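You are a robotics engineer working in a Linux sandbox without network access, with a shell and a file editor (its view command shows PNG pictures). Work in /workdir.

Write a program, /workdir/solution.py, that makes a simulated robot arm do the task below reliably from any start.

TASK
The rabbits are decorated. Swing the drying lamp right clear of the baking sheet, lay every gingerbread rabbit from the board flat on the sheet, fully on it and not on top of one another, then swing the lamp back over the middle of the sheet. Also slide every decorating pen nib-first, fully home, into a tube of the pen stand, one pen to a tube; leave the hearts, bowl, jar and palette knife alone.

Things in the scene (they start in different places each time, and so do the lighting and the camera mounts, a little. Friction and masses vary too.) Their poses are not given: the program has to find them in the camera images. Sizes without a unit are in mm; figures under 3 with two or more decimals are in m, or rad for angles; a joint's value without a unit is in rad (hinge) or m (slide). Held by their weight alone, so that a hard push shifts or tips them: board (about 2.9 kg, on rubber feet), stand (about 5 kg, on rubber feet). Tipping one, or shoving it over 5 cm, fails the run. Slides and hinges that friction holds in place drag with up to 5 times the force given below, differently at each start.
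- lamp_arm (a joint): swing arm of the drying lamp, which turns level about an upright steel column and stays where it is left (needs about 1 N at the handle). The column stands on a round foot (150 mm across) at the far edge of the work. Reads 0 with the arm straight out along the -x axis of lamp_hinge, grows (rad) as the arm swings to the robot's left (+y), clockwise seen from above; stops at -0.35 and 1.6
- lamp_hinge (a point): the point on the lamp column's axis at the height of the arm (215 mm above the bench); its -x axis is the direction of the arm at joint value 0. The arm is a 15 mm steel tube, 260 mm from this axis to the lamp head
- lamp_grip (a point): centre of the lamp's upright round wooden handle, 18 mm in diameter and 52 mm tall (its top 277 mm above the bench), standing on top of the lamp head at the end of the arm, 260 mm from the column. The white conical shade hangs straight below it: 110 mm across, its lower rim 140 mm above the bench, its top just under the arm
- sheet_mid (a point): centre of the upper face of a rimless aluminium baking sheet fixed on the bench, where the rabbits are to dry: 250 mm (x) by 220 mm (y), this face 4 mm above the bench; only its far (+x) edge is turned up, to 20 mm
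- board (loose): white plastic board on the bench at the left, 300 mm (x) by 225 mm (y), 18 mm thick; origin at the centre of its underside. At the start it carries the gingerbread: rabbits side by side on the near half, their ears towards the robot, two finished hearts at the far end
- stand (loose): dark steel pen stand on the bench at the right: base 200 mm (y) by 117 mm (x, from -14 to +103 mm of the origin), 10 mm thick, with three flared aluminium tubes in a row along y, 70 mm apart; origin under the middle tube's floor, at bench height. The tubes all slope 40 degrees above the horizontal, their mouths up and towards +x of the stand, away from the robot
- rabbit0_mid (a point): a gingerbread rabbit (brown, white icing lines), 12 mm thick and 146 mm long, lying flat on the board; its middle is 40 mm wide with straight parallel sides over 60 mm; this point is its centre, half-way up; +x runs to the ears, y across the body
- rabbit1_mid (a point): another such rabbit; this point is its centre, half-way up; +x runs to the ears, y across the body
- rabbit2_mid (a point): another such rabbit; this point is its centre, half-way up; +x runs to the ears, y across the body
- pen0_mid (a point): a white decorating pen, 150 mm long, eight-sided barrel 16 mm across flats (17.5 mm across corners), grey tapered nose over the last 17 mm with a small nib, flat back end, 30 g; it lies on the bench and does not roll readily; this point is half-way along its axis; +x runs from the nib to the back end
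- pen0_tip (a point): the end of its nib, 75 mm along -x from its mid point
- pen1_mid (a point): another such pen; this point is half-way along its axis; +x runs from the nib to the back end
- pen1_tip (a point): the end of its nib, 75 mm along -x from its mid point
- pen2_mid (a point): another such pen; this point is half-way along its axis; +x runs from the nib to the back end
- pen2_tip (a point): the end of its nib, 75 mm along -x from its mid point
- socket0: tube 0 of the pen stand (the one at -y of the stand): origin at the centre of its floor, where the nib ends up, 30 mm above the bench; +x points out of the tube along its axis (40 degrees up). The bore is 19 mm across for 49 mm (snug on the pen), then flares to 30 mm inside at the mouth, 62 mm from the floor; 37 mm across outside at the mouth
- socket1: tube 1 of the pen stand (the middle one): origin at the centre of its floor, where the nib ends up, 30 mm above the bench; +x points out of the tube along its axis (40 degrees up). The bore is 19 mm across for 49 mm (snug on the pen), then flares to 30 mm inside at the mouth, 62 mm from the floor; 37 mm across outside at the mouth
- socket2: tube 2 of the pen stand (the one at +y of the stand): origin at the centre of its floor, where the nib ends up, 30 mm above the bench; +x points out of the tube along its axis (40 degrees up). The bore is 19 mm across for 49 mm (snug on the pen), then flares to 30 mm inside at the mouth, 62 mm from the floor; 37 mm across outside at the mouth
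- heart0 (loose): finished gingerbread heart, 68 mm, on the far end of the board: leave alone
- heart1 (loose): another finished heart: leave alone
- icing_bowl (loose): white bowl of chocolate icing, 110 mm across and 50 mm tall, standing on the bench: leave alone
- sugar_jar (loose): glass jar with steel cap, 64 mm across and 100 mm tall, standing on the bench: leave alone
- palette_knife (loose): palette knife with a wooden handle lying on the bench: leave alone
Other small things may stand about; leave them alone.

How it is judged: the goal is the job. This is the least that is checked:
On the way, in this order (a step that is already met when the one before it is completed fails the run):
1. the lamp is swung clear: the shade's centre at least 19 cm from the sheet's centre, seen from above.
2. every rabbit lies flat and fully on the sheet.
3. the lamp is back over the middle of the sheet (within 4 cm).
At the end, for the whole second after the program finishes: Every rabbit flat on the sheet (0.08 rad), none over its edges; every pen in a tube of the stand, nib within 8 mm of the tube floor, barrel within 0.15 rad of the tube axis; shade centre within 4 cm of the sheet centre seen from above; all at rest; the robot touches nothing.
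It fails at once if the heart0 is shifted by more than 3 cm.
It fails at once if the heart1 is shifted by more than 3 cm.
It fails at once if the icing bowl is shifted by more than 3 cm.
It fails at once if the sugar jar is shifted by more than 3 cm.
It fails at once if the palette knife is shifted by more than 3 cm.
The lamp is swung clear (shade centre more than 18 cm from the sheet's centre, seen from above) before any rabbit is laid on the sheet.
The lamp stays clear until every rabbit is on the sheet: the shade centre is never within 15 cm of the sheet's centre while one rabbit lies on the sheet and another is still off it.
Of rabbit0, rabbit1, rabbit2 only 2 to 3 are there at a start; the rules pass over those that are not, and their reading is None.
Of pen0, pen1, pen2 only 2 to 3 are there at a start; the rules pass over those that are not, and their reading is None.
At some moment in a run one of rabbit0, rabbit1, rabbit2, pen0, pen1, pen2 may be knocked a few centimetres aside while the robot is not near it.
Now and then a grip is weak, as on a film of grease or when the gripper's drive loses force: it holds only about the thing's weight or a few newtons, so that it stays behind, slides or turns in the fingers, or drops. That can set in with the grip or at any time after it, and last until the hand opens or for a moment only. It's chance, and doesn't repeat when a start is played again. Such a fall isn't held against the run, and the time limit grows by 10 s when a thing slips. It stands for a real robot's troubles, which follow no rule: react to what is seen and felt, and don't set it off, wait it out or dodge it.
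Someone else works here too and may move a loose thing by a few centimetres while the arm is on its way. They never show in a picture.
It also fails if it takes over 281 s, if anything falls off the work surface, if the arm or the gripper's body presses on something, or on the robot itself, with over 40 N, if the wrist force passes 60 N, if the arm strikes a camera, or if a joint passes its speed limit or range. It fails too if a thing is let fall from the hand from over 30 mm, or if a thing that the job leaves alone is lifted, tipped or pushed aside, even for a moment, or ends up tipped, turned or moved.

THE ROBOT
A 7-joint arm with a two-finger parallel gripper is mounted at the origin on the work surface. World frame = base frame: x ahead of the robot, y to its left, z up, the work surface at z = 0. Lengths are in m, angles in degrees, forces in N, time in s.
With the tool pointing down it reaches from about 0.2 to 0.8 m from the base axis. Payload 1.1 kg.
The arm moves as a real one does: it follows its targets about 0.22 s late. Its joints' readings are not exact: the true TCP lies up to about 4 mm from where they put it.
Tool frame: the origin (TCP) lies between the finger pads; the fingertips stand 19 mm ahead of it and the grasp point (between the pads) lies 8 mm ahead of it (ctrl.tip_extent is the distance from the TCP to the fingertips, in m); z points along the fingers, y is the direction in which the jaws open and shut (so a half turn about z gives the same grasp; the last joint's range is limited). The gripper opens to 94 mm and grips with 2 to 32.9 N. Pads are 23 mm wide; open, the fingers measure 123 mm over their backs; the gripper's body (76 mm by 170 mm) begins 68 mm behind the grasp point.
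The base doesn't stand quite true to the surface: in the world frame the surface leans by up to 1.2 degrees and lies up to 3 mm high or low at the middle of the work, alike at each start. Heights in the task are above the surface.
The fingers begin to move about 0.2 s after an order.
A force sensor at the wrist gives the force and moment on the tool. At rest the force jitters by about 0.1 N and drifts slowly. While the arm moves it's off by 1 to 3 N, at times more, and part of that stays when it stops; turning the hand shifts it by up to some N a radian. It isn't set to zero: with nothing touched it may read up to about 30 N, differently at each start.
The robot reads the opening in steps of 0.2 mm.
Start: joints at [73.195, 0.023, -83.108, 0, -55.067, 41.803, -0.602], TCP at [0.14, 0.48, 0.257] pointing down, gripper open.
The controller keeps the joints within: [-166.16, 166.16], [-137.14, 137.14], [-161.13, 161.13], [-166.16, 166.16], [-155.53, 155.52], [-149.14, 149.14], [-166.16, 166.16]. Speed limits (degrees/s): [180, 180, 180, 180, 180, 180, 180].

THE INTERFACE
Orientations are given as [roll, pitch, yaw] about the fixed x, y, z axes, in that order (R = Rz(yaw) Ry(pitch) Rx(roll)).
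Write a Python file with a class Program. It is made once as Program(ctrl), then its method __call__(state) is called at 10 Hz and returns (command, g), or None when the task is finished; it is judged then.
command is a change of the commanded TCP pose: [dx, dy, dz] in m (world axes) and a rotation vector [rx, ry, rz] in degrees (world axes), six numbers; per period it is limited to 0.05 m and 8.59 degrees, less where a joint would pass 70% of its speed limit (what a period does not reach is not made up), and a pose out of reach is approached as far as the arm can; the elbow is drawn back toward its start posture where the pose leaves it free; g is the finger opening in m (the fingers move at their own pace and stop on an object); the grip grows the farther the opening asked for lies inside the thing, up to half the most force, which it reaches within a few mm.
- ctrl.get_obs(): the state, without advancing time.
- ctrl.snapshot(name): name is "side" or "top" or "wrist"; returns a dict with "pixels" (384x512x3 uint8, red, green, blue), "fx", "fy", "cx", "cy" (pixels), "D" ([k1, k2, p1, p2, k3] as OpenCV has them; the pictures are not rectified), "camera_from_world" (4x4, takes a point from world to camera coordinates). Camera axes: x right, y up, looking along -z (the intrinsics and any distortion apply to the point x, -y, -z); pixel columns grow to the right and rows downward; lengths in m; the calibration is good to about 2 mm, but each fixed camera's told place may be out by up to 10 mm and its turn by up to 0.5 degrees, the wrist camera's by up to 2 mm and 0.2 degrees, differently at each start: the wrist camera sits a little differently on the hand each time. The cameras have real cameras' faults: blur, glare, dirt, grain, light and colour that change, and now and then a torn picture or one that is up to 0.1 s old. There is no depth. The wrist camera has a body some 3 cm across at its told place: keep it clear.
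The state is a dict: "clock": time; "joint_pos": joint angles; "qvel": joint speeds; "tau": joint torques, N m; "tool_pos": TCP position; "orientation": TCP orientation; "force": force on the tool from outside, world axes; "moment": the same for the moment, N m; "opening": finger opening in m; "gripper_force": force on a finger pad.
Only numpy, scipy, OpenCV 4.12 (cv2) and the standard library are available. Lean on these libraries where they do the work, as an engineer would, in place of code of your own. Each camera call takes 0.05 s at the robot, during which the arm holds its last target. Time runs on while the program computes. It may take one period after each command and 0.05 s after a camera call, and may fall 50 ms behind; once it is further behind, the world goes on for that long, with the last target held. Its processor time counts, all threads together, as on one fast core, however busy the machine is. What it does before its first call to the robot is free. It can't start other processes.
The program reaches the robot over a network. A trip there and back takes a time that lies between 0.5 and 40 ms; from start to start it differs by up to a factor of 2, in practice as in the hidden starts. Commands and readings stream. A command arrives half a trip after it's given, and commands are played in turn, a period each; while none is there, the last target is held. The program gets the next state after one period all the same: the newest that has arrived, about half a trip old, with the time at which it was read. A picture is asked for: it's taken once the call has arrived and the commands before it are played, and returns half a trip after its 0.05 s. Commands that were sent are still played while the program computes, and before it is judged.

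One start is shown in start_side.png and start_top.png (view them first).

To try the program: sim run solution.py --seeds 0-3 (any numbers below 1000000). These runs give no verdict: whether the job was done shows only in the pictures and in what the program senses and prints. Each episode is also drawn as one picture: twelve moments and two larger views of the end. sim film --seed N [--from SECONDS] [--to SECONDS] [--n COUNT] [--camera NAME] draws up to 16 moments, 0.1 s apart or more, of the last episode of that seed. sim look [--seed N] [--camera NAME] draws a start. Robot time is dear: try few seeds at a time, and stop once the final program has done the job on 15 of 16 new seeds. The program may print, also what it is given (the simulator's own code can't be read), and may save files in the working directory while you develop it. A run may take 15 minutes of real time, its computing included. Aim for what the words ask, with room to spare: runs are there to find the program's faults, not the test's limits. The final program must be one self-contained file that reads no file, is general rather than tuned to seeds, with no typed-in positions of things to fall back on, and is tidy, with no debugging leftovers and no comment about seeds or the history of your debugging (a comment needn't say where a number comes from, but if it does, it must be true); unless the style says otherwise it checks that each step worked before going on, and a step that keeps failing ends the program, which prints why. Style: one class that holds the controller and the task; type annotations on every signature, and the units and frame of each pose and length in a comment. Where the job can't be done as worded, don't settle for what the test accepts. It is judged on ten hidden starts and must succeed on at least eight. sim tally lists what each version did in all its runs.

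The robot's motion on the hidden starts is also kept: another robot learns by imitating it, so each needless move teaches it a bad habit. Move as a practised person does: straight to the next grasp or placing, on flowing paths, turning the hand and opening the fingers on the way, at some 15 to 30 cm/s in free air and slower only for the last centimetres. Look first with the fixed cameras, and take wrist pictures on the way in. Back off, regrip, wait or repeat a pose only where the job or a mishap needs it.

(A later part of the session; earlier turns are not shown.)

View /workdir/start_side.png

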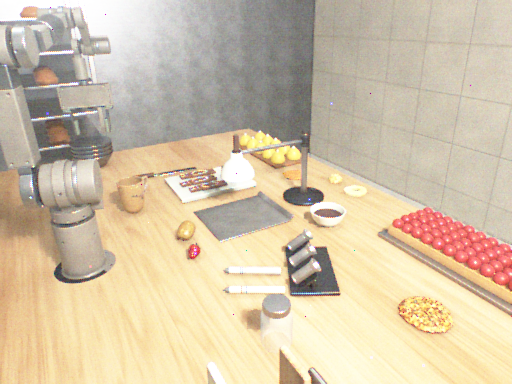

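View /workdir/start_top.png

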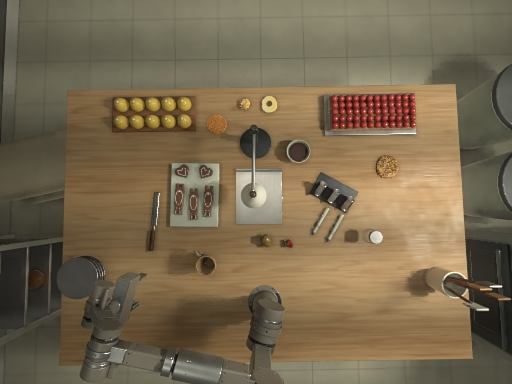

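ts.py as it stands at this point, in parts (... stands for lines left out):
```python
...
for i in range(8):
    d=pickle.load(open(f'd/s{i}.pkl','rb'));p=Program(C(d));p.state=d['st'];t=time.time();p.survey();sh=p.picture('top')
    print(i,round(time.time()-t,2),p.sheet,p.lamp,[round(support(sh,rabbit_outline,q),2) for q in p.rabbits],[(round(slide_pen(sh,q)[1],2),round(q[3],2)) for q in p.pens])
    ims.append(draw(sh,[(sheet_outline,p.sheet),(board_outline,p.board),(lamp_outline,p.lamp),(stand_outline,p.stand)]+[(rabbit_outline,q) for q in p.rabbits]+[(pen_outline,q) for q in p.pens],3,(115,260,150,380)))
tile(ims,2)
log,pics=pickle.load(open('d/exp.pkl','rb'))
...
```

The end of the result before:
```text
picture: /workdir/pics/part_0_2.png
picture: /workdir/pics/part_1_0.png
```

View /workdir/pics/part_0_2.png

View /workdir/pics/part_1_0.png

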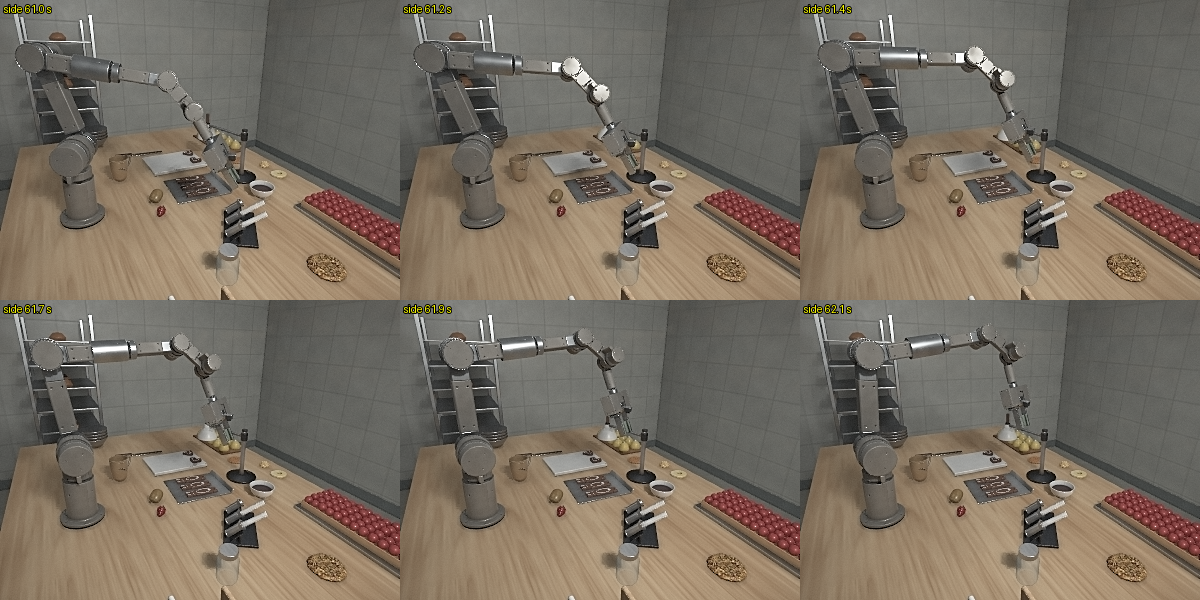

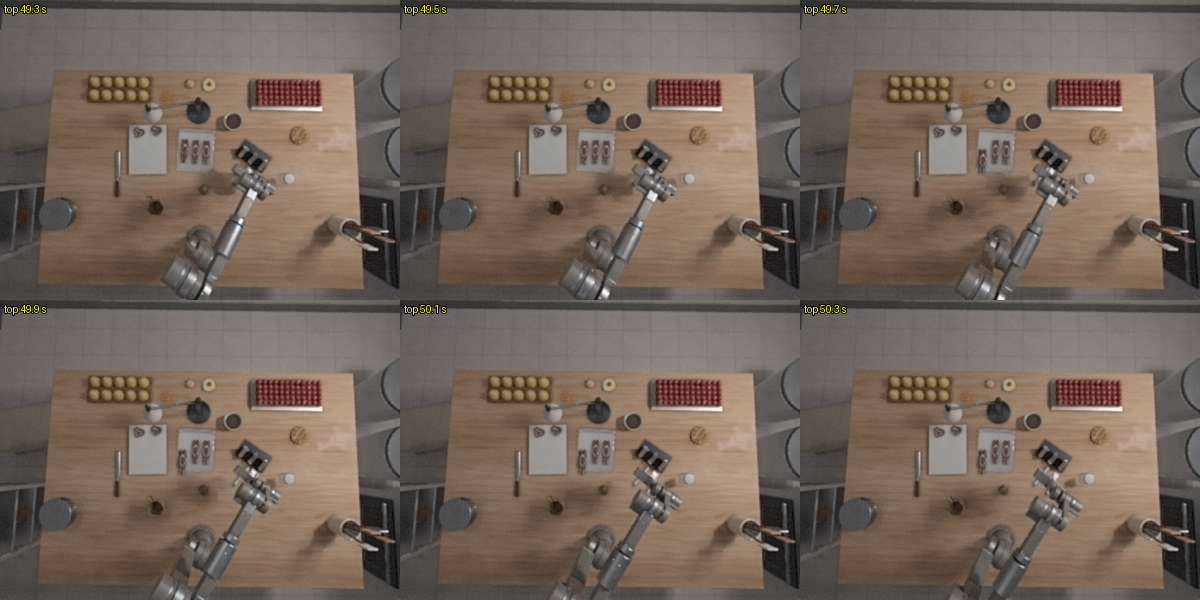

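```bash
cd /workdir; sim film --seed 2 --from 61.8 --to 67 --n 6 --camera top
```

View /workdir/pics/part_2_2.png

```text
picture: /workdir/pics/part_2_2.png
```

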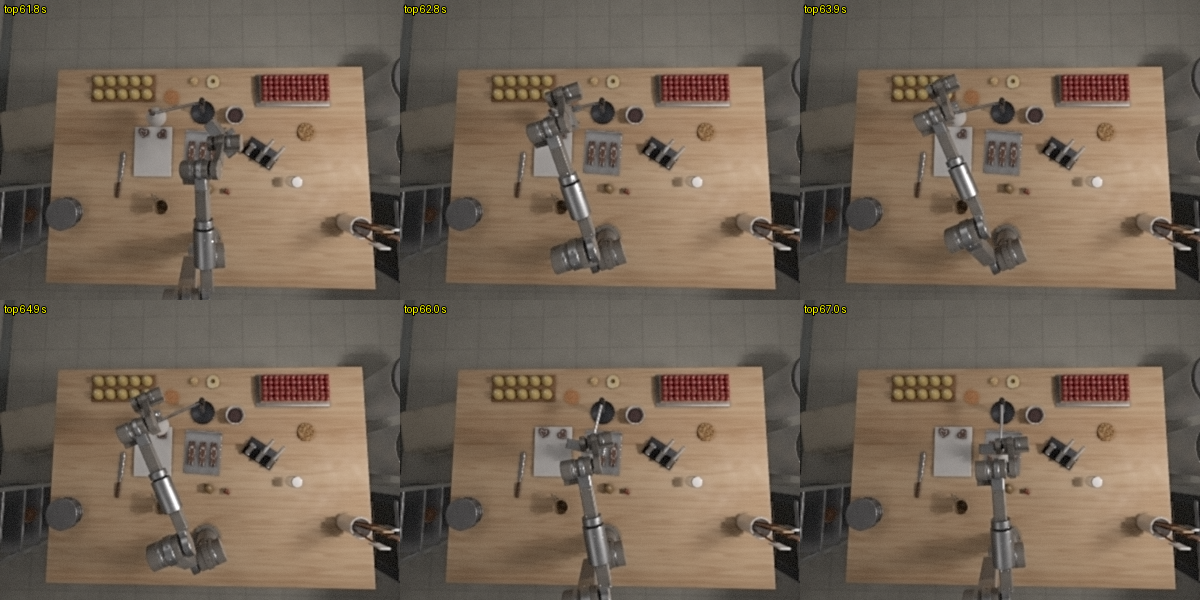

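```bash
cd /workdir; python3 - <<'E'
from ed import *
import ed
rep("DARK = (-0.4, -0.1, 0.0)","DARK = (-0.4, -0.1, 0.0)\nSTEEL = (-0.9, 0.0, 0.55)")
rep("0.009, STAND_TOP, eye, DARK","0.009, STAND_TOP, eye, STEEL")
rep("TUBE_RADIUS, eye, ANY, 0.005)","TUBE_RADIUS, eye, BRIGHT, 0.004)")
rep("GRASP_HEIGHT = 0.0130           # of the grasp point above a surface that the fingertips just clear\n","TIP_AHEAD = 0.011               # from the grasp point to the fingertips\nTIP_GAP = 0.0035                # kept between the fingertips and the surface under a thing\n")
rep("CAMERA_FRONT = 0.100            # how far the wrist camera's body reaches along +x\n",'''CAMERA_FRONT = 0.100            # how far the wrist camera's body reaches along +x
HAND_BOXES = np.array([[(-0.040, -0.085, 0.068), (0.048, 0.085, 0.3)],      # low and high corners
                       [(0.0, -0.025, 0.115), (CAMERA_FRONT, 0.025, 0.3)],  # of body, camera and
                       [(-0.016, -0.040, 0.025), (0.016, 0.040, 0.068)]])   # upper fingers
LEAST_ROOM = 0.003              # spare room below which a grasp is not tried
''')
rep("\n# Weights on log","JAR_RADIUS, JAR_TOP = 0.032, 0.100\n\n# Weights on log")
rep("def head_outline(",'''def jar_outline(eye: Array) -> Array:
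    """The jar's steel cap; origin on the bench under its middle."""
    return ring([0.0, 0.0, JAR_TOP], JAR_RADIUS, GREY)


def head_outline(''')
rep("Leg = tuple","Grasp = tuple[Array, float, float]  # hand pose, finger opening (m), room to spare (m)\nLeg = tuple")
rep("class Program:",'''def clearance(hand: Array, obstacles: Array) -> float:
    """Least distance (m) from the hand to points (m, bench frame) as it comes down to a pose."""
    points = np.vstack([to_local(raised(hand, lift), obstacles) for lift in (0.0, 0.025, 0.05, 0.075)])
    outside = np.maximum(HAND_BOXES[:, None, 0] - points, points - HAND_BOXES[:, None, 1])
    return float(np.linalg.norm(outside.clip(0.0), axis=2).min())


class Program:''')
rep("        self.sheet = self.board = self.stand = self.lamp = np.zeros(5)   # poses","        self.sheet = self.board = self.stand = self.lamp = self.jar = np.zeros(5)   # poses")
rep("        self.rabbit_count = self.pen_count = 0\n","        self.rabbit_count = self.pen_count = 0  # 0 until the wrist camera has counted them\n")
cut("    def run(self)","    def note(",'''    def run(self) -> Steps:
        """The whole job. The pens are stowed while the lamp is out of the way."""
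        self.survey()
        yield self.command(self.target, self.hand_frame())
        yield from self.sight_lamp()
        clear_yaw = self.clear_yaw()
        yield from self.swing_lamp(clear_yaw)
        for attempt in range(TRIES):
            yield from self.lay_rabbits()
            yield from self.stow_pens()
            yield from self.reach_lamp()
            if attempt == 0 and not self.all_in_place():
                self.exit = self.way_off_lamp()
                continue
            before = self.sheet_from_side()
            yield from self.swing_lamp(self.middle_yaw())
            yield from self.move([(self.exit[0][0], BRISK, 0.0)] if False else [])
            yield from self.settle()
            if self.undisturbed(before):
                print(f"Done: {len(self.laid)} rabbits laid, {len(self.filled)} pens stowed.")
                return
            if attempt < TRIES - 1:
                self.note("something moved on the sheet")
                yield from self.swing_lamp(clear_yaw)
                self.laid = []
        raise RuntimeError("the rabbits do not stay in place")

'''.replace("[(self.exit[0][0], BRISK, 0.0)] if False else []","[]"))
rep("self.hand()[2] + 0.0005, self.target[3:]","self.hand()[2] + 0.001, self.target[3:]")
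rep('''                self.rabbit_count, self.pen_count = max(len(self.rabbits), 2), max(len(self.pens), 2)
''','')
rep('''            self.rabbits = self.find_rabbits(shot, self.board, 0.15, NEAR_YAWS)''','''            self.jar = self.find_large(shot, jar_outline, shifted(self.stand, y=-0.2)[:2], 0.0, 0.01)
            self.rabbits = self.find_rabbits(shot, self.board, 0.15, NEAR_YAWS)''')
rep("poses, RABBIT_WIDTH, 0.65)","poses, RABBIT_WIDTH, 0.6)")
cut("        stowed = tuple(","        return [refine(shot, pen_outline, pose, LEVEL, (2,))","        stowed = tuple(self.stowed_as_lying(shot, tube) for tube in self.filled)\n")
ed.s=ed.s[:ed.s.index("    def look(self")]+'''    def stowed_as_lying(self, shot: Shot, tube: float) -> Array:
        """Pose of a lying pen that would look like the one in the tube at y = `tube` (m)."""
        mouth, end = (self.resting(shot, shifted(self.in_tube(tube, 0.0), x), PEN_WIDTH / 2)
                      for x in (TUBE_LENGTH - PEN_HALF, PEN_HALF))
        return np.r_[(mouth[:3] + end[:3]) / 2, bearing(end - mouth), 0.0]

    def look(self, view: Array, opening: Optional[float] = None, lag: float = 0.005) -> Steps:
        """Moves to a hand pose and gives the wrist picture taken within `lag` (m) of it."""
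        yield from self.move([(view, FAST, 0.0)], opening)
        yield from self.settle(lag)
        return self.picture("wrist")

    def all_in_place(self) -> bool:
        """Checks rabbits and pens in the top picture, and forgets those not seen in place."""
        for _ in range(2):
            shot = self.picture("top")
            sheet = locate(shot, sheet_outline, self.sheet, 0.03, LEVEL)
            error = np.eye(4)
            error[:3, 3] = sheet[:3] - self.sheet[:3]
            shot = viewed(shot, shot["view"] @ error)
            rabbits = self.find_rabbits(shot, self.sheet, 0.1, np.linspace(-0.3, 0.3, 7))
            rabbits_stay = self.all_on_sheet(rabbits, 0.008)
            self.stand = locate(shot, stand_outline, self.stand, 0.05, LEVEL)
            filled = [tube for tube in self.filled if self.occupied(shot, tube)]
            if rabbits_stay and filled == self.filled:
                return True
        self.note("a pen is not seen in its tube" if rabbits_stay else "a rabbit is out of place")
        self.laid = self.laid if rabbits_stay else []
        self.filled, self.stand_fixed = filled, False
        return False

    def sheet_from_side(self) -> Array:
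        """Plan view of the redness of the sheet and what is on it, from the side camera."""
        x, y = np.meshgrid(np.arange(-0.12, 0.12, 0.004), np.arange(-0.10, 0.10, 0.004))
        shot = self.picture("side")
        pixels = project(shot, to_bench(self.sheet, np.dstack([x, y, np.full_like(x, 0.01)])))
        plan = cv2.GaussianBlur(sample(shot["log"], pixels) @ (1.0, -0.5, -0.5), (0, 0), 2)
        return (plan - plan.mean()) / plan.std()

    def undisturbed(self, before: Array) -> bool:
        """Whether the sheet still looks from the side as it did in an earlier plan view."""
        return any((self.sheet_from_side() * before).mean() > 0.85 for _ in range(2))

    # ------------------------------------------------------------------------------- the lamp

    def handle(self, yaw: float) -> Array:
        """Hand pose on the lamp's handle with the lamp at `yaw`; the jaws lie along the swing."""
        return shifted(np.r_[self.lamp[:3], yaw, 0.0], -LAMP_ARM, 0.0, HANDLE_GRIP)

    def middle_yaw(self) -> float:
        """The lamp's yaw at which its arm points at the middle of the sheet."""
        return bearing(self.lamp - self.sheet)

    def clear_yaw(self) -> float:
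        """The lamp's yaw that clears the sheet and leaves the wrist camera room over the board."""
        reach = max(pose[0] for pose in self.rabbits) + CAMERA_FRONT + SHADE_RADIUS + 0.05
        swing = np.arccos(np.clip((self.lamp[0] - reach) / LAMP_ARM, 0.0, 1.0))
        return self.middle_yaw() - np.clip(swing, 1.25, 1.47)

    def sight_lamp(self) -> Steps:
        """Comes in over the lamp, fixes it and the sheet, and corrects the top camera's poses."""
        view = shifted(self.handle(self.lamp[3]), -0.065, 0.0, 0.115) + [0, 0, 0, 0, 0.17]
        for _ in range(TRIES):
            shot = yield from self.look(view, HANDLE_OPENING, 0.003)
            sheet = locate(shot, sheet_outline, self.sheet, 0.04, UPRIGHT)
            error = np.r_[sheet[:3] - self.sheet[:3], 0.0, 0.0]
            lamp = self.find_lamp(shot, self.lamp + error, self.lamp[3] + np.arange(-0.06, 0.06, 0.006))
            lamp = refine(shot, lamp_outline, lamp, (0.01, 0.01, 0.001, 0.05, 0.0), (8, 5, 3, 2))
            if min(support(shot, sheet_outline, sheet), support(shot, lamp_outline, lamp)) > 0.45:
                self.sheet, self.lamp = sheet, lamp
                self.board, self.stand, self.jar = self.board + error, self.stand + error, self.jar + error
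                self.rabbits = [pose + error for pose in self.rabbits]
                self.pens = [pose + error for pose in self.pens]
                return
        raise RuntimeError("the wrist camera does not show the sheet and the lamp")

    def reach_lamp(self) -> Steps:
        """Rises from the bench, comes in over the lamp and puts the open fingers round its handle."""
        handle = self.handle(self.lamp[3])
        above = raised(handle, 0.06)
        midway = np.r_[(self.target[:2] + above[:2]) / 2, above[2], (self.target[3:] + above[3:]) / 2]
        yield from self.lower([(midway, FAST, 0.2), (above, FAST, 0.05), (handle, BRISK, 0.0)],
                              HANDLE_OPENING, BUMP / 2)

    def way_off_lamp(self) -> list[Leg]:
        """Legs that take the open fingers up off the handle and, if it is swung out, past the shade."""
        above = raised(self.handle(self.lamp[3]), 0.055)
        if abs(self.lamp[3] - self.middle_yaw()) < 0.5:
            return [(above, BRISK, 0.0)]
        return [(above, BRISK, 0.015), (above + [-0.09, 0, 0, 0.3, 0], FAST, 0.06)]

    def swing_lamp(self, goal: float) -> Steps:
        """Takes the lamp by its handle to the yaw `goal`, and lets go."""
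        for _ in range(TRIES):
            start = self.lamp[3]
            if not np.allclose(self.target, self.handle(start)):
                yield from self.lower([(self.handle(start), BRISK, 0.0)], HANDLE_OPENING, BUMP / 2)
            if (yield from self.grip(HANDLE_WIDTH, 0.0013)):
                zero = self.force()
                yaws = np.linspace(start, goal, 2 + int(abs(goal - start) / 0.12))[1:]
                yield from self.move([(self.handle(yaw), FAST, 0.02) for yaw in yaws],
                                     stop=lambda: np.linalg.norm(self.force() - zero) > 1.5 * BUMP)
                yield from self.settle(0.012)
            came = self.holding() and abs(self.state["opening"] - HANDLE_WIDTH) < 0.008
            self.lamp = np.r_[self.lamp[:3], self.target[3], 0.0]
            yield from self.release(HANDLE_OPENING, self.way_off_lamp())
            if came and abs(self.lamp[3] - goal) < 0.08:
                return
            self.note("the lamp did not come all the way")
            shot = yield from self.look(shifted(self.handle((start + goal) / 2), -0.03, 0.0, 0.16))
            self.lamp = self.find_lamp(shot, self.lamp, self.middle_yaw() + np.arange(-1.7, 0.5, 0.008))
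            self.exit = [(raised(self.handle(self.lamp[3]), 0.06), FAST, 0.02)]
        raise RuntimeError("the lamp cannot be swung")

    # ------------------------------------------------------------------------------- grasping

    def tall_things(self) -> Array:
        """Points (m, bench frame) on what the hand's body must keep clear of."""
        axis = np.outer(np.linspace(-PEN_HALF, PEN_HALF, 12), [1.0, 0.0, 0.0])
        pens = [to_bench(self.in_tube(tube, 0.0), axis + (0.0, y, z)) for tube in self.filled
                for y, z in ((0.0, PEN_RADIUS), (PEN_RADIUS, 0.0), (-PEN_RADIUS, 0.0))]
        jar = [footprint(raised(self.jar, -drop), jar_outline) for drop in (0.0, 0.03, 0.06)]
        return np.vstack([footprint(self.lamp, head_outline),
                          footprint(self.stand, stand_and_tubes_outline), *pens, *jar])

    def grasps(self, thing: Array, offsets: tuple, pitches: tuple) -> list[Array]:
        """Hand poses at `offsets` (m) along a lying thing's pose, at those pitches and in reach."""
        yaw = bearing(thing) + wrap(thing[3] - bearing(thing))
        if abs(yaw - bearing(thing)) > WRIST_TURN:
            return []
        tips = self.floor(thing) + TIP_GAP
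        return [np.r_[shifted(thing, offset)[:2],
                      tips + TIP_AHEAD * np.cos(pitch) + 0.8 * PAD_HALF * abs(np.sin(pitch)), yaw, pitch]
                for pitch in pitches for offset in offsets]

    def plan_grasp(self, hands: list[Array], width: float, beside: Array) -> Grasp:
        """The first of the hand poses with ample room round a thing `width` (m) wide, or the best.

        `beside` are points (m, bench frame) on whatever a finger must not come down on.
        """
        best, tall = (self.target, WIDE_OPEN, -1.0), self.tall_things()
        for hand in hands:
            room = side_room(np.r_[hand[:4], 0.0], width, beside) - FINGER_THICK
            play = np.clip(room / 2, 0.0015, 0.008)
            spare = min(room.min(), clearance(hand, tall) - 0.006)
            if spare > best[2]:
                best = (shifted(hand, y=(play[0] - play[1]) / 2), width + play.sum(), spare)
            if spare > 0.008:
                break
        return best

    @staticmethod
    def easiest(plans: list[Grasp]) -> int:
        """Index of the first plan with fair room, or else of the one with the most."""
        return int(np.argmax([min(spare, 0.006) for _, _, spare in plans]))

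    def pick(self, hand: Array, opening: float, width: float, careful: bool) -> Steps:
        """Comes down to a hand pose and grips a thing `width` (m) wide; gives if it is held.

        After a mishap the thing may lie higher than it seems, so a `careful` hand slows early.
        """
        legs = [(raised(hand, 0.055), FAST, 0.03), (raised(hand, 0.012), BRISK, 0.0)]
        if careful:
            legs = [(raised(hand, 0.09), FAST, 0.02), (raised(hand, 0.012), 2 * SLOW, 0.0)]
        short = yield from self.lower(legs + [(hand, SLOW, 0.0)], opening)
        if short < 0.007 and (yield from self.grip(width)):
            return True
        self.note("the grasp missed" if short < 0.007 else "a finger came down on something")
        yield from self.release(opening, [(raised(self.target, 0.04), BRISK, 0.02)])
        return False

    def carry(self, place: Array, height: float) -> Steps:
        """Carries the held thing at `height` (m, bench frame) to a hand pose, coming down on it.

        Gives how far (m) above that pose the hand ended, or None if the grip slipped.
        """
        start = self.target
        legs = [(np.r_[start[:2], height, start[3:]], BRISK, 0.02),
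                (np.r_[place[:2], height - 0.005, place[3:]], FAST, 0.025),
                (raised(place, 0.008), BRISK, 0.0), (place, SLOW, 0.0)]
        return (yield from self.lower(legs, abort=lambda: not self.holding() or self.loosening(start)))

    def put_back(self, hand: Array, opening: float, height: float) -> Steps:
        """Lays what is still held back at the hand pose where it was grasped, by way of `height` (m).

        Gives whether the thing ended up close to that place.
        """
        legs = [(raised(hand, 0.012), BRISK / 2, 0.0), (hand, SLOW, 0.0)]
        if apart(self.hand(), hand) > 0.04:
            legs = [(np.r_[pose[:2], height, pose[3:]], FAST, 0.04) for pose in (self.target, hand)] + legs
        elif self.hand()[2] < hand[2] + 0.012:
            legs = [(raised(hand, 0.003), BRISK, 0.0), (hand, SLOW, 0.0)]
        if self.holding():
            yield from self.lower(legs, limit=BUMP / 2, abort=lambda: not self.holding())
        if self.holding():
            yield from self.release(opening, [(raised(self.target, 0.04), BRISK, 0.02)])
        return apart(self.hand(), hand) < 0.04

    def drag_aside(self, things: list[Array], besides: list[Array], width: float, thick: float) -> Steps:
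        """Presses on one of some crowded things and drags it sideways to make room for a finger.

        The things are `width` by `thick` (m); `besides` holds each one's neighbours' points.
        """
        options = []
        for thing, beside in zip(things, besides):
            hand = facing(thing, bearing(thing))
            room = side_room(hand, width, beside)
            side = 1.0 if room[0] > room[1] else -1.0
            travel = np.clip(FINGER_THICK + 0.012 - room.min(), 0.008, max(room.max(), 0.008))
            falls = self.floor(shifted(hand, y=side * (travel + 0.01))) < self.floor(hand) - 0.008
            hand = shifted(hand, y=side * max(0.0, FINGER_THICK - width / 2))
            hand[2] = self.floor(thing) + thick + TIP_AHEAD
            ends = (hand, shifted(hand, y=side * travel))
            if min(clearance(pose, self.tall_things()) for pose in ends) > 0.006:
                options.append((min(room.max(), 0.06) - 0.05 * falls, *ends))
        if not options:
            raise RuntimeError("a part lies where the hand cannot get at it")
        _, start, end = max(options, key=lambda option: option[0])
        self.note("dragging a part clear of its neighbour")
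        yield from self.move([(raised(start, 0.06), FAST, 0.03), (raised(start, 0.02), BRISK, 0.0)], 0.0)
        yield from self.settle()
        zero = self.force()
        yield from self.lower([(raised(start, -0.004), SLOW / 2, 0.0)], limit=TOUCH / 2)
        for pose in [start] * 3 + list(np.linspace(start, end, 12)) + [end] * 3:
            push = self.force() - zero
            if np.linalg.norm(push[:2]) > BUMP:
                break
            height = self.target[2] + np.clip(6e-5 * (push[2] - TOUCH), -0.0005, 0.001)
            yield self.command(np.r_[pose[:2], height, pose[3:]])
        self.exit = [(raised(self.target, 0.04), BRISK, 0.02)]

    # ---------------------------------------------------------------------------- the rabbits

    def slots(self) -> list[Array]:
        """Poses for the rabbits' middles on the sheet, the one farthest from the board first."""
        row = (-0.066, 0.0, 0.066) if self.rabbit_count == 3 else (-0.04, 0.04)
        return [shifted(self.sheet, 0.0, y, SHEET_TOP + RABBIT_THICK / 2) for y in row]

    def on_sheet(self, rabbit: Array, margin: float) -> bool:
        """Whether a rabbit's pose is fully on the sheet, `margin` (m) from its edges."""
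        points = to_local(self.sheet, footprint(rabbit, rabbit_outline))
        return bool((np.abs(points[:, :2]) < SHEET_HALF - margin).all())

    def all_on_sheet(self, rabbits: list[Array], margin: float) -> bool:
        """Whether the poses are all the rabbits, on the sheet by `margin` (m) and none on another."""
        points = [to_local(a, footprint(b, rabbit_outline)) for a, b in permutations(rabbits, 2)]
        stacked = any((np.abs(p[:, :2]) < RABBIT_HALF - 0.008).all(axis=1).any() for p in points)
        return (len(rabbits) == self.rabbit_count and not stacked
                and all(self.on_sheet(rabbit, margin) for rabbit in rabbits))

    def in_slot(self, rabbit: Array) -> bool:
        """Whether a rabbit's pose is fully on the sheet and leaves the other slots free."""
        points = footprint(rabbit, rabbit_outline)
        return self.on_sheet(rabbit, 0.008) and any(
            np.abs(to_local(slot, points)[:, 1]).max() < 0.029 for slot in self.slots())

    def lay_rabbits(self) -> Steps:
        """Lays rabbits until all are on the sheet."""
        failures = 0
        while len(self.laid) < max(self.rabbit_count, 1):
            if failures > 2 * TRIES:
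                raise RuntimeError("a rabbit cannot be found or laid on the sheet")
            if self.rabbits:
                yield from self.sight_rabbits()
            if not self.rabbits:
                yield from self.search_rabbits()
            elif (yield from self.lay_rabbit(careful=failures > 1)):
                failures = 0
                continue
            failures += 1

    def sight_rabbits(self) -> Steps:
        """Comes in over the rabbit farthest right and fixes the board and the rabbits."""
        guess = min(self.rabbits, key=lambda pose: pose[1])
        view = shifted(facing(guess, 0.0), -0.025, 0.0, 0.11)
        shot = yield from self.look(view, RABBIT_WIDTH + 0.016)
        board = refine(shot, board_outline, self.board, (0.002, 0.02, 0.005, 0.1, 0.0))
        if support(shot, board_outline, board) < 0.6:
            board = locate(shot, board_outline, self.board, 0.06, UPRIGHT)
        if support(shot, board_outline, board) > 0.6 and abs(board[2] - self.sheet[2]) < 0.005:
            self.board = board
        found = [pose for pose in self.find_rabbits(shot, shifted(guess), 0.16, NEAR_YAWS)
                 if all(apart(pose, other) > 0.015 for other in self.laid)]
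        if not self.rabbit_count and len(found) >= len(self.rabbits):
            self.rabbit_count = len(found)
        self.rabbits = found if len(found) + len(self.laid) <= self.rabbit_count else []

    def search_rabbits(self) -> Steps:
        """Looks from high up for every rabbit on and around the board and the sheet."""
        centre = np.r_[(self.board[:3] + self.sheet[:3]) / 2, 0.0, 0.0]
        self.exit.append((np.r_[self.target[:2], 0.3, self.target[3:]], FAST, 0.15))
        shot = yield from self.look(shifted(centre, -0.08, 0.0, 0.36) + [0, 0, 0, 0, 0.1])
        self.board = locate(shot, board_outline, self.board, 0.06, LEVEL)
        found = self.find_rabbits(shot, centre, 0.3, ALL_YAWS)
        self.rabbit_count = max(self.rabbit_count, len(found))
        done = self.all_on_sheet(found, 0.008)
        self.laid = [pose for pose in found if done or self.in_slot(pose)]
        self.rabbits = [pose for pose in found if not (done or self.in_slot(pose))]

    def beside_rabbit(self, rabbit: Array) -> Array:
        """Points (m, bench frame) on what may be in a finger's way next to a rabbit."""
        points = [footprint(other, rabbit_outline) for other in self.rabbits + self.laid
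                  if other is not rabbit]
        if rabbit[2] < self.board[2] + BOARD_TOP:
            points.append(footprint(self.board, board_outline))
        return np.vstack(points + [footprint(self.stand, stand_outline)])

    def free_slot(self) -> Array:
        """The first slot with room for a rabbit and the fingers, or else the roomiest."""
        others = np.vstack([footprint(pose, rabbit_outline) for pose in self.rabbits + self.laid]
                           + [np.zeros((1, 3))])

        def room(slot: Array) -> float:
            points = np.abs(to_local(slot, others))
            return points[points[:, 0] < RABBIT_HALF[0] + 0.005, 1].min(initial=0.037)

        return max(self.slots(), key=room)

    def lay_rabbit(self, careful: bool) -> Steps:
        """Moves one rabbit to a free slot on the sheet; gives whether it lies there."""
        self.rabbits.sort(key=lambda pose: pose[1])
        besides = [self.beside_rabbit(rabbit) for rabbit in self.rabbits]
        plans = [self.plan_grasp(self.grasps(facing(rabbit, 0.0), (0.0, -0.008, 0.008, -0.015), (0.0, 0.3)),
                                 RABBIT_WIDTH, beside) for rabbit, beside in zip(self.rabbits, besides)]
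        choice = self.easiest(plans)
        hand, opening, spare = plans[choice]
        if spare < LEAST_ROOM:
            yield from self.drag_aside(self.rabbits, besides, RABBIT_WIDTH, RABBIT_THICK)
            return False
        if not (yield from self.pick(hand, opening, RABBIT_WIDTH, careful)):
            return False
        rabbit, hand = self.rabbits.pop(choice), self.target
        slot = self.free_slot()
        offset = to_local(facing(rabbit, 0.0), hand[:3])
        place = shifted(slot, offset[0], 0.0, offset[2]) + [0, 0, 0, 0, hand[4]]
        height = self.board[2] + BOARD_TOP + 0.046
        short = yield from self.carry(place, height)
        if short is None or short > 0.009:
            self.note("the grip on the rabbit slipped" if short is None else "the slot is not free")
            stayed = yield from self.put_back(hand, opening, height)
            self.rabbits = self.rabbits + [rabbit] if stayed and short is None else []
            return False
        yield from self.release(RABBIT_WIDTH + 0.012, [(raised(self.target, 0.04), BRISK, 0.02)])
        for _ in range(2):
            seen = self.find_rabbits(self.picture("wrist"), slot, 0.03, np.linspace(-0.1, 0.1, 5))
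            if seen and self.in_slot(seen[0]):
                self.laid.append(seen[0])
                return True
        self.note("the rabbit is not seen where it was laid")
        self.rabbits = []
        return False

    # ------------------------------------------------------------------------------- the pens

    def in_tube(self, tube: float, depth: float) -> Array:
        """Pose of a pen on the axis of the tube at y = `tube`, its nib `depth` (m) from the floor."""
        floor = shifted(self.stand, 0.0, tube, TUBE_FLOOR) + [0, 0, 0, 0, TUBE_SLOPE]
        return shifted(floor, PEN_HALF + depth)

    @staticmethod
    def hand_for(pen: Array, held: Array) -> Array:
        """The hand pose that gives a pen its pose, if `held` is the pen's pose in the hand frame."""
        return shifted(pen - [0, 0, 0, 0, held[4]], *-held[:3])

    def lane(self, pose: Array) -> float:
        """A pose's y (m) in the stand's frame."""
        return float(to_local(self.stand, pose[:3])[1])

    def before_stand(self, pose: Array) -> bool:
        """Whether a pose lies on the robot's side of the stand, turned roughly like it."""
        return to_local(self.stand, pose[:3])[0] < -0.06 and abs(wrap(pose[3] - self.stand[3])) < 0.9

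    def stow_pens(self) -> Steps:
        """Stows pens until all are in tubes."""
        failures = 0
        while len(self.filled) < max(self.pen_count, 1):
            if failures > 2 * TRIES:
                raise RuntimeError("a pen cannot be found or stowed")
            if self.pens:
                yield from self.sight_pens()
            if not self.pens:
                yield from self.search_pens()
            elif (yield from self.stow_pen(careful=failures > 1)):
                failures = 0
                continue
            failures += 1

    def fix_stand(self, shot: Shot) -> bool:
        """Updates the stand's pose from a wrist picture; gives whether it shows well enough."""
        stand = locate(shot, stand_outline, self.stand, 0.06, LEVEL)
        stand = refine(shot, stand_and_tubes_outline, stand, LEVEL, (5, 3))
        stand = refine(shot, stand_and_tubes_outline, stand, (0.01, 0.01, 0.0005, 0.05, 0.0), (2, 2))
        in_view = visible(shot, project(shot, footprint(stand, stand_and_tubes_outline))).mean()
        if in_view < 0.85 or support(shot, stand_and_tubes_outline, stand) < 0.65:
            return False
        self.stand, self.stand_fixed = stand, True
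        return True

    def stand_view(self, y: float) -> Array:
        """Hand pose at y (m, stand's frame) from which the wrist camera sees the whole stand."""
        return shifted(self.stand, -0.1, y, 0.22) + [0, 0, 0, 0, 0.22]

    def sight_pens(self) -> Steps:
        """Comes in over the pen farthest left and fixes the stand and the pens."""
        guess = max(self.pens, key=self.lane)
        view = raised(facing(guess, bearing(guess)), 0.21) + [0, 0, 0, 0, 0.22]
        shot = yield from self.look(view, PEN_WIDTH + 0.016, 0.003)
        self.fix_stand(shot)
        centre = np.r_[np.mean(self.pens, axis=0)[:2], guess[2:]]
        found = self.find_pens(shot, centre, 0.15, NEAR_YAWS)
        if not self.pen_count and len(found) >= len(self.pens):
            self.pen_count = len(found)
        self.pens = found[:self.pen_count - len(self.filled)]

    def search_pens(self) -> Steps:
        """Looks from high up for every pen, before and beyond the stand as far as needed."""
        views = [shifted(self.stand, x, 0.0, 0.38) + [0, 0, 0, 0, 0.15] for x in (-0.2, -0.03)]
        for view in sorted(views, key=lambda pose: apart(pose, self.target)):
            shot = yield from self.look(view, lag=0.003)
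            if self.fix_stand(shot):
                self.filled += [tube for tube in TUBE_ROW
                                if tube not in self.filled and self.occupied(shot, tube)]
            found = self.find_pens(shot, shifted(view, 0.08), 0.25, ALL_YAWS[:32])
            self.pens = found + [pose for pose in self.pens
                                 if all(apart(pose, other) > 0.02 for other in found)]
            if len(self.filled) + len(self.pens) >= (self.pen_count or 3):
                break
        self.pen_count = self.pen_count or min(len(self.pens), 3)

    def occupied(self, shot: Shot, tube: float) -> bool:
        """Whether a picture from above shows a pen in the tube at y = `tube` (m)."""
        pen = refine(shot, stowed_outline, self.in_tube(tube, 0.0), IN_TUBE, (4, 2))
        return support(shot, stowed_outline, pen) > 0.65

    def seated(self, tube: float) -> bool:
        """Whether the wrist camera, close by, shows a pen home in the tube at y = `tube` (m)."""
        shot, home = self.picture("wrist"), self.in_tube(tube, 0.0)
        pen, merit = slide_pen(shot, refine(shot, pen_tail_outline, home, IN_TUBE, (8, 4, 2)))
        return merit > 0.3 and abs(to_local(home, pen[:3])[0]) < 0.008

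    def held_pen(self, held: Array) -> Optional[Array]:
        """The held pen's pose in the hand frame by the wrist camera, given the one at the grasp.

        Width and taper each tell the pen's pitch; it counts as turned only if both say so.
        """
        for _ in range(2):
            if not self.holding():
                break
            shot = viewed(self.picture("wrist"), self.mount)
            fits = [refine(shot, pen_tail_outline, held, (0.0, 0.003, depth, 0.01, 0.3), (6, 3, 2))
                    for depth in (0.0005, 0.03)]
            pen = min(fits, key=lambda fit: abs(fit[4] - held[4]))
            turned = abs(pen[4] - held[4]) > 0.1
            seen, merit = slide_pen(shot, pen if turned else np.r_[held[0], pen[1], held[2:]])
            if merit > 0.2 and support(shot, pen_tail_outline, fits[1]) > 0.4:
                return seen
        return None

    def beside_pen(self, pen: Array) -> Array:
        """Points (m, bench frame) on what may be in a finger's way next to a pen."""
        return np.vstack([footprint(other, pen_outline) for other in self.pens if other is not pen]
                         + [footprint(self.stand, stand_and_tubes_outline)])

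    def stow_pen(self, careful: bool) -> Steps:
        """Moves one pen into a free tube; gives whether it is home."""
        self.pens.sort(key=self.lane, reverse=True)
        plans = [self.plan_grasp(self.grasps(pen, (PEN_GRIP, 0.007, 0.02), (0.0,)), PEN_WIDTH,
                                 self.beside_pen(pen)) for pen in self.pens]
        choice = self.easiest(plans)
        hand, opening, spare = plans[choice]
        if spare < LEAST_ROOM:
            yield from self.free_pen()
            return False
        free = [tube for tube in TUBE_ROW if tube not in self.filled]
        misses = np.subtract.outer([self.lane(pen) for pen in self.pens], free)
        tube = free[linear_sum_assignment(misses ** 2)[1][choice]]
        if not (yield from self.pick(hand, opening, PEN_WIDTH, careful)):
            return False
        hand = self.target
        held = np.r_[to_local(self.hand(), self.pens[choice][:3]) * (1, 0, 1), 0.0, 0.0]
        self.exit = [(raised(hand, 0.05), BRISK, 0.04)]
        if not self.before_stand(hand):
            self.exit = [(raised(hand, OVER_STAND), FAST, 0.03), (self.stand_view(tube), FAST, 0.08)]
        for _ in range(2):
            if not self.stand_fixed:
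                self.fix_stand((yield from self.look(self.stand_view(tube), lag=0.003)))
            seen = self.held_pen(held) if (yield from self.carry_pen(held, tube)) else None
            if seen is None or not self.fit_to_insert(seen):
                self.note("the grip on the pen slipped")
                break
            if (yield from self.insert(seen, tube)):
                return (yield from self.leave_pen(choice, tube))
            self.note("the pen did not go in")
            self.stand_fixed = False
            outside = self.hand_for(self.in_tube(tube, TUBE_LENGTH + 0.03), seen)
            self.exit = [(outside, BRISK / 2, 0.015), (raised(outside, 0.06), FAST, 0.03)]
            if not self.holding():
                break
        if not (yield from self.put_back(hand, opening, OVER_STAND + 0.03)):
            self.pens = []
        return False

    def leave_pen(self, choice: int, tube: float) -> Steps:
        """Lets go of pen number `choice` in the tube at y = `tube` (m); gives if it is seen home."""
        yield from self.release(PEN_WIDTH + 0.016, [(shifted(self.target, z=0.04), BRISK, 0.025)])
        yield from self.wait(1)
        if any(self.seated(tube) for _ in range(3)):
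            self.filled.append(tube)
            del self.pens[choice]
            return True
        self.note("the pen is not seen fully home")
        self.pens = []
        return False

    def free_pen(self) -> Steps:
        """Takes a pen that has no good grasp by any grasp, and lays it down before the stand."""
        offsets, pitches = (0.0, 0.02, -0.02, 0.04, -0.04, 0.058), (0.0, -0.3, 0.3, -0.5, 0.5)
        besides = [self.beside_pen(pen) for pen in self.pens]
        plans = [self.plan_grasp(self.grasps(facing(pen, bearing(pen)), offsets, pitches), PEN_WIDTH, beside)
                 for pen, beside in zip(self.pens, besides)]
        choice = self.easiest(plans)
        hand, opening, spare = plans[choice]
        if spare < LEAST_ROOM:
            yield from self.drag_aside(self.pens, besides, PEN_WIDTH, PEN_WIDTH)
            return
        self.note("moving a pen to where it can be grasped well")
        if not (yield from self.pick(hand, opening, PEN_WIDTH, careful=True)):
            return
        pen, hand = self.pens[choice], self.target
        level = facing(pen, hand[3])
        turn = 0.0 if abs(wrap(pen[3] - hand[3])) < 1.0 else np.pi / 2
        spots = [shifted(self.stand, -0.125, y, PEN_WIDTH / 2) + [0, 0, 0, turn, 0]
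                 for y in (0.0, 0.035, -0.035, 0.07, -0.07)]
        others = np.vstack([besides[choice], footprint(self.jar, jar_outline)])
        spot = max(spots, key=lambda pose: min(0.04, cdist(footprint(pose, pen_outline)[:, :2],
                                                           others[:, :2]).min()))
        offset = to_local(level, hand[:3])
        place = shifted(spot, offset[0], 0.0, offset[2]) + [0, 0, 0, 0, hand[4]]
        height = OVER_STAND + 0.03
        if (yield from self.carry(place, height)) is None:
            yield from self.put_back(hand, opening, height)
            self.pens = []
            return
        yield from self.release(opening, [(raised(self.target, 0.04), BRISK, 0.02)])
        self.pens[choice] = spot

    @staticmethod
    def fit_to_insert(held: Array) -> bool:
        """Whether a pen with this pose in the hand frame can be pushed all the way home."""
        nib = to_bench(held, [-PEN_HALF, 0.0, 0.0])
        return abs(held[4]) < 0.45 and np.linalg.norm(nib) > TUBE_LENGTH + PAD_HALF + 0.003

    def carry_pen(self, held: Array, tube: float) -> Steps:
        """Takes the held pen over the stand to the mouth of a tube; gives if all went well."""
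        start, zero = self.target, None

        def mishap() -> bool:
            nonlocal zero
            if zero is None and self.hand()[2] > start[2] + 0.015:
                zero, seen = self.force(), self.held_pen(held)
                if seen is None or abs(seen[4]) > 0.2:
                    return True
            bumped = zero is not None and np.linalg.norm(self.force() - zero) > BUMP / 2
            return bumped or not self.holding() or self.loosening(start)

        over = self.hand_for(raised(self.in_tube(tube, 0.03), 0.066), held)
        mouth = self.hand_for(self.in_tube(tube, MOUTH_DEPTH), held)
        return (yield from self.move([(over, FAST, 0.04), (mouth, BRISK, 0.0)], stop=mishap))

    def insert(self, held: Array, tube: float) -> Steps:
        """Slides the held pen down a tube, yielding to side forces; gives if it reached the floor."""
        depth = MOUTH_DEPTH
        yield from self.move([(self.hand_for(self.in_tube(tube, depth), held), BRISK, 0.0)])
        axis = axes(self.in_tube(tube, 0.0))[:, 0]
        home = self.hand_for(self.in_tube(tube, 0.0), held)
        free, offset, stalled = [self.force()], np.zeros(3), 0
        while depth > -0.009 and stalled < 8 and self.holding():
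            reached = (self.hand()[:3] - home[:3]) @ axis
            push = self.force() - np.median(free[-4:], axis=0)
            if reached > TUBE_LENGTH + 0.005:
                free.append(self.force())
            sideways = push - (push @ axis) * axis
            offset += 4e-5 * unit(sideways) * np.clip(np.linalg.norm(sideways) - 1.0, 0.0, 20.0)
            if push @ axis > SEATED and reached < 0.009:
                yield self.command(home + np.r_[offset + reached * axis, 0.0, 0.0])
                return True
            if push @ axis > SEATED or np.linalg.norm(push) > BUMP:
                depth, stalled = max(depth, reached - 0.001), stalled + 1
            else:
                depth -= PERIOD * np.clip(4.0 * (depth - 0.004), 0.012, 0.06)
            yield self.command(home + np.r_[offset + depth * axis, 0.0, 0.0])
        # No floor was felt, but a weak grip may have let the pen slide back as it came home.
        seen = self.held_pen(held)
        if seen is None or seen[0] < held[0] + 0.003:
            return False
        nib = to_bench(self.hand(), to_bench(seen, [-PEN_HALF, 0.0, 0.0]))
        return np.linalg.norm(to_local(self.in_tube(tube, 0.0), nib) + (PEN_HALF, 0, 0)) < 0.03
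'''
rep("shifted(guess), 0.16","facing(guess, guess[3] - np.pi), 0.16")
rep("PEN_GRIP = 0.013 ","HANDLE_OPENING = 0.05           # of the fingers as they come round the handle\nWRIST_TURN = 2.6                # rad that the hand may be turned from facing away from the base\nOVER_STAND = 0.17               # lift that takes a pen over the stand and the pens in it\nMOUTH_DEPTH = 0.080             # from a tube's floor to the nib as the insertion begins\nPEN_GRIP = 0.013 ")
rep("from typing","from itertools import permutations\nfrom typing")
rep("from scipy.spatial.transform","from scipy.spatial.distance import cdist\nfrom scipy.spatial.transform")
save()
s=open('tail.py').read()
a=s.index("    def seated");b=s.index("    def swing_lamp")
s=s[:a]+'''    def picture(s, c):
        s._sh = super().picture(c); return s._sh
    def seated(s, t):
        r = super().seated(t); sh = s._sh; h = s.in_tube(t, 0.0); p, m = slide_pen(sh, refine(sh, pen_tail_outline, h, IN_TUBE, (8, 4, 2)))
        s._p('seated', r, to_local(h, p[:3]), round(m, 2)); s._add(pen_outline, p); return r
    def occupied(s, sh, t):
        p = refine(sh, stowed_outline, s.in_tube(t, 0.0), IN_TUBE, (4, 2)); s._p('occ', t, round(support(sh, stowed_outline, p), 2)); return super().occupied(sh, t)
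    def undisturbed(s, b):
        s._p('side', round((s.sheet_from_side() * b).mean(), 3)); return super().undisturbed(b)
'''+s[b:]
s=s.replace("rabbit_count pen_count'","rabbit_count pen_count jar'").replace("_ins.stack(0)[2:5]","_ins.stack(0)[3:] if f.function != 'picture'").replace("who=[f.function for f in _ins.stack(0)[3:] if f.function != 'picture']","who=[f.function for f in _ins.stack(0)[1:8] if f.function != 'picture']")
open('tail.py','w').write(s)
E
cat > t6.py <<'E'
from t2 import *
import glob
for f in sorted(glob.glob('d/r*.pkl')):
  d=pickle.load(open(f,'rb'));print(f)
  for p in d['pics']:
    if 'sight_pens' in p['who'][:2]:
        P,sh=load(p);P.stand[2]=P.sheet[2];ok=P.fix_stand(sh);print('  ',round(p['t'],1),ok,P.stand,round(support(sh,stand_and_tubes_outline,P.stand),2))
E
python3 t6.py; sed -i "s/(stand_outline,p.stand)\]/(stand_outline,p.stand),(jar_outline,p.jar)]/; s/150,380/150,400/; /^log,pics/,\$d" ts.py; python3 ts.py >/dev/null
```

View /workdir/d/a.png

```text
d/r2084_21801.pkl
   31.3 True [ 0.4415 -0.2979 -0.0005 -0.6718  0.    ] 0.94
   40.3 True [ 0.4415 -0.2978 -0.0005 -0.6708  0.    ] 0.88
   49.5 True [ 0.442  -0.2978 -0.0005 -0.6687  0.    ] 0.86
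d/r3297_21363.pkl
   31.5 True [ 0.4498 -0.2933 -0.0008 -0.6347  0.    ] 0.93
   36.4 True [ 0.4499 -0.2932 -0.0007 -0.6342  0.    ] 0.9
   46.0 True [ 0.451  -0.2929 -0.0006 -0.6325  0.    ] 0.91
   57.5 False [ 0.4496 -0.2919 -0.0004 -0.6336  0.    ] 0.92
   61.5 False [ 0.4496 -0.2921 -0.0004 -0.6333  0.    ] 0.94
   65.5 False [ 0.4496 -0.2921 -0.0004 -0.6343  0.    ] 0.94
   69.6 False [ 0.4496 -0.2921 -0.0004 -0.6323  0.    ] 0.93
   73.7 False [ 0.4496 -0.2921 -0.0004 -0.6325  0.    ] 0.93
   77.5 False [ 0.4496 -0.2921 -0.0004 -0.6324  0.    ] 0.73
   77.5 False [ 0.4496 -0.2921 -0.0004 -0.6324  0.    ] 0.73
   80.6 False [ 0.4496 -0.2921 -0.0004 -0.6324  0.    ] 0.8
   80.6 False [ 0.4496 -0.2921 -0.0004 -0.6324  0.    ] 0.8
   83.6 False [ 0.4496 -0.2921 -0.0004 -0.6324  0.    ] 0.75
d/r3297_21807.pkl
   31.4 True [ 0.4499 -0.2933 -0.0009 -0.6349  0.    ] 0.92
   40.4 True [ 0.4504 -0.2932 -0.0008 -0.6354  0.    ] 0.91
   49.3 True [ 0.4511 -0.2929 -0.0007 -0.6336  0.    ] 0.87
d/r42756_21786.pkl
   30.9 True [ 0.4559 -0.2978 -0.0014 -0.5826  0.    ] 0.95
   36.7 True [ 0.4559 -0.2978 -0.0014 -0.5826  0.    ] 0.96
   47.0 True [ 0.4565 -0.2973 -0.0015 -0.58    0.    ] 0.92
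   52.9 True [ 0.4566 -0.2975 -0.0014 -0.5793  0.    ] 0.91
d/r8704_21809.pkl
   30.8 True [ 0.4555 -0.2882 -0.0008 -0.5998  0.    ] 0.95
   50.6 True [ 0.4556 -0.2882 -0.0008 -0.5993  0.    ] 0.94
   60.0 True [ 0.456  -0.2883 -0.0008 -0.5997  0.    ] 0.89
```

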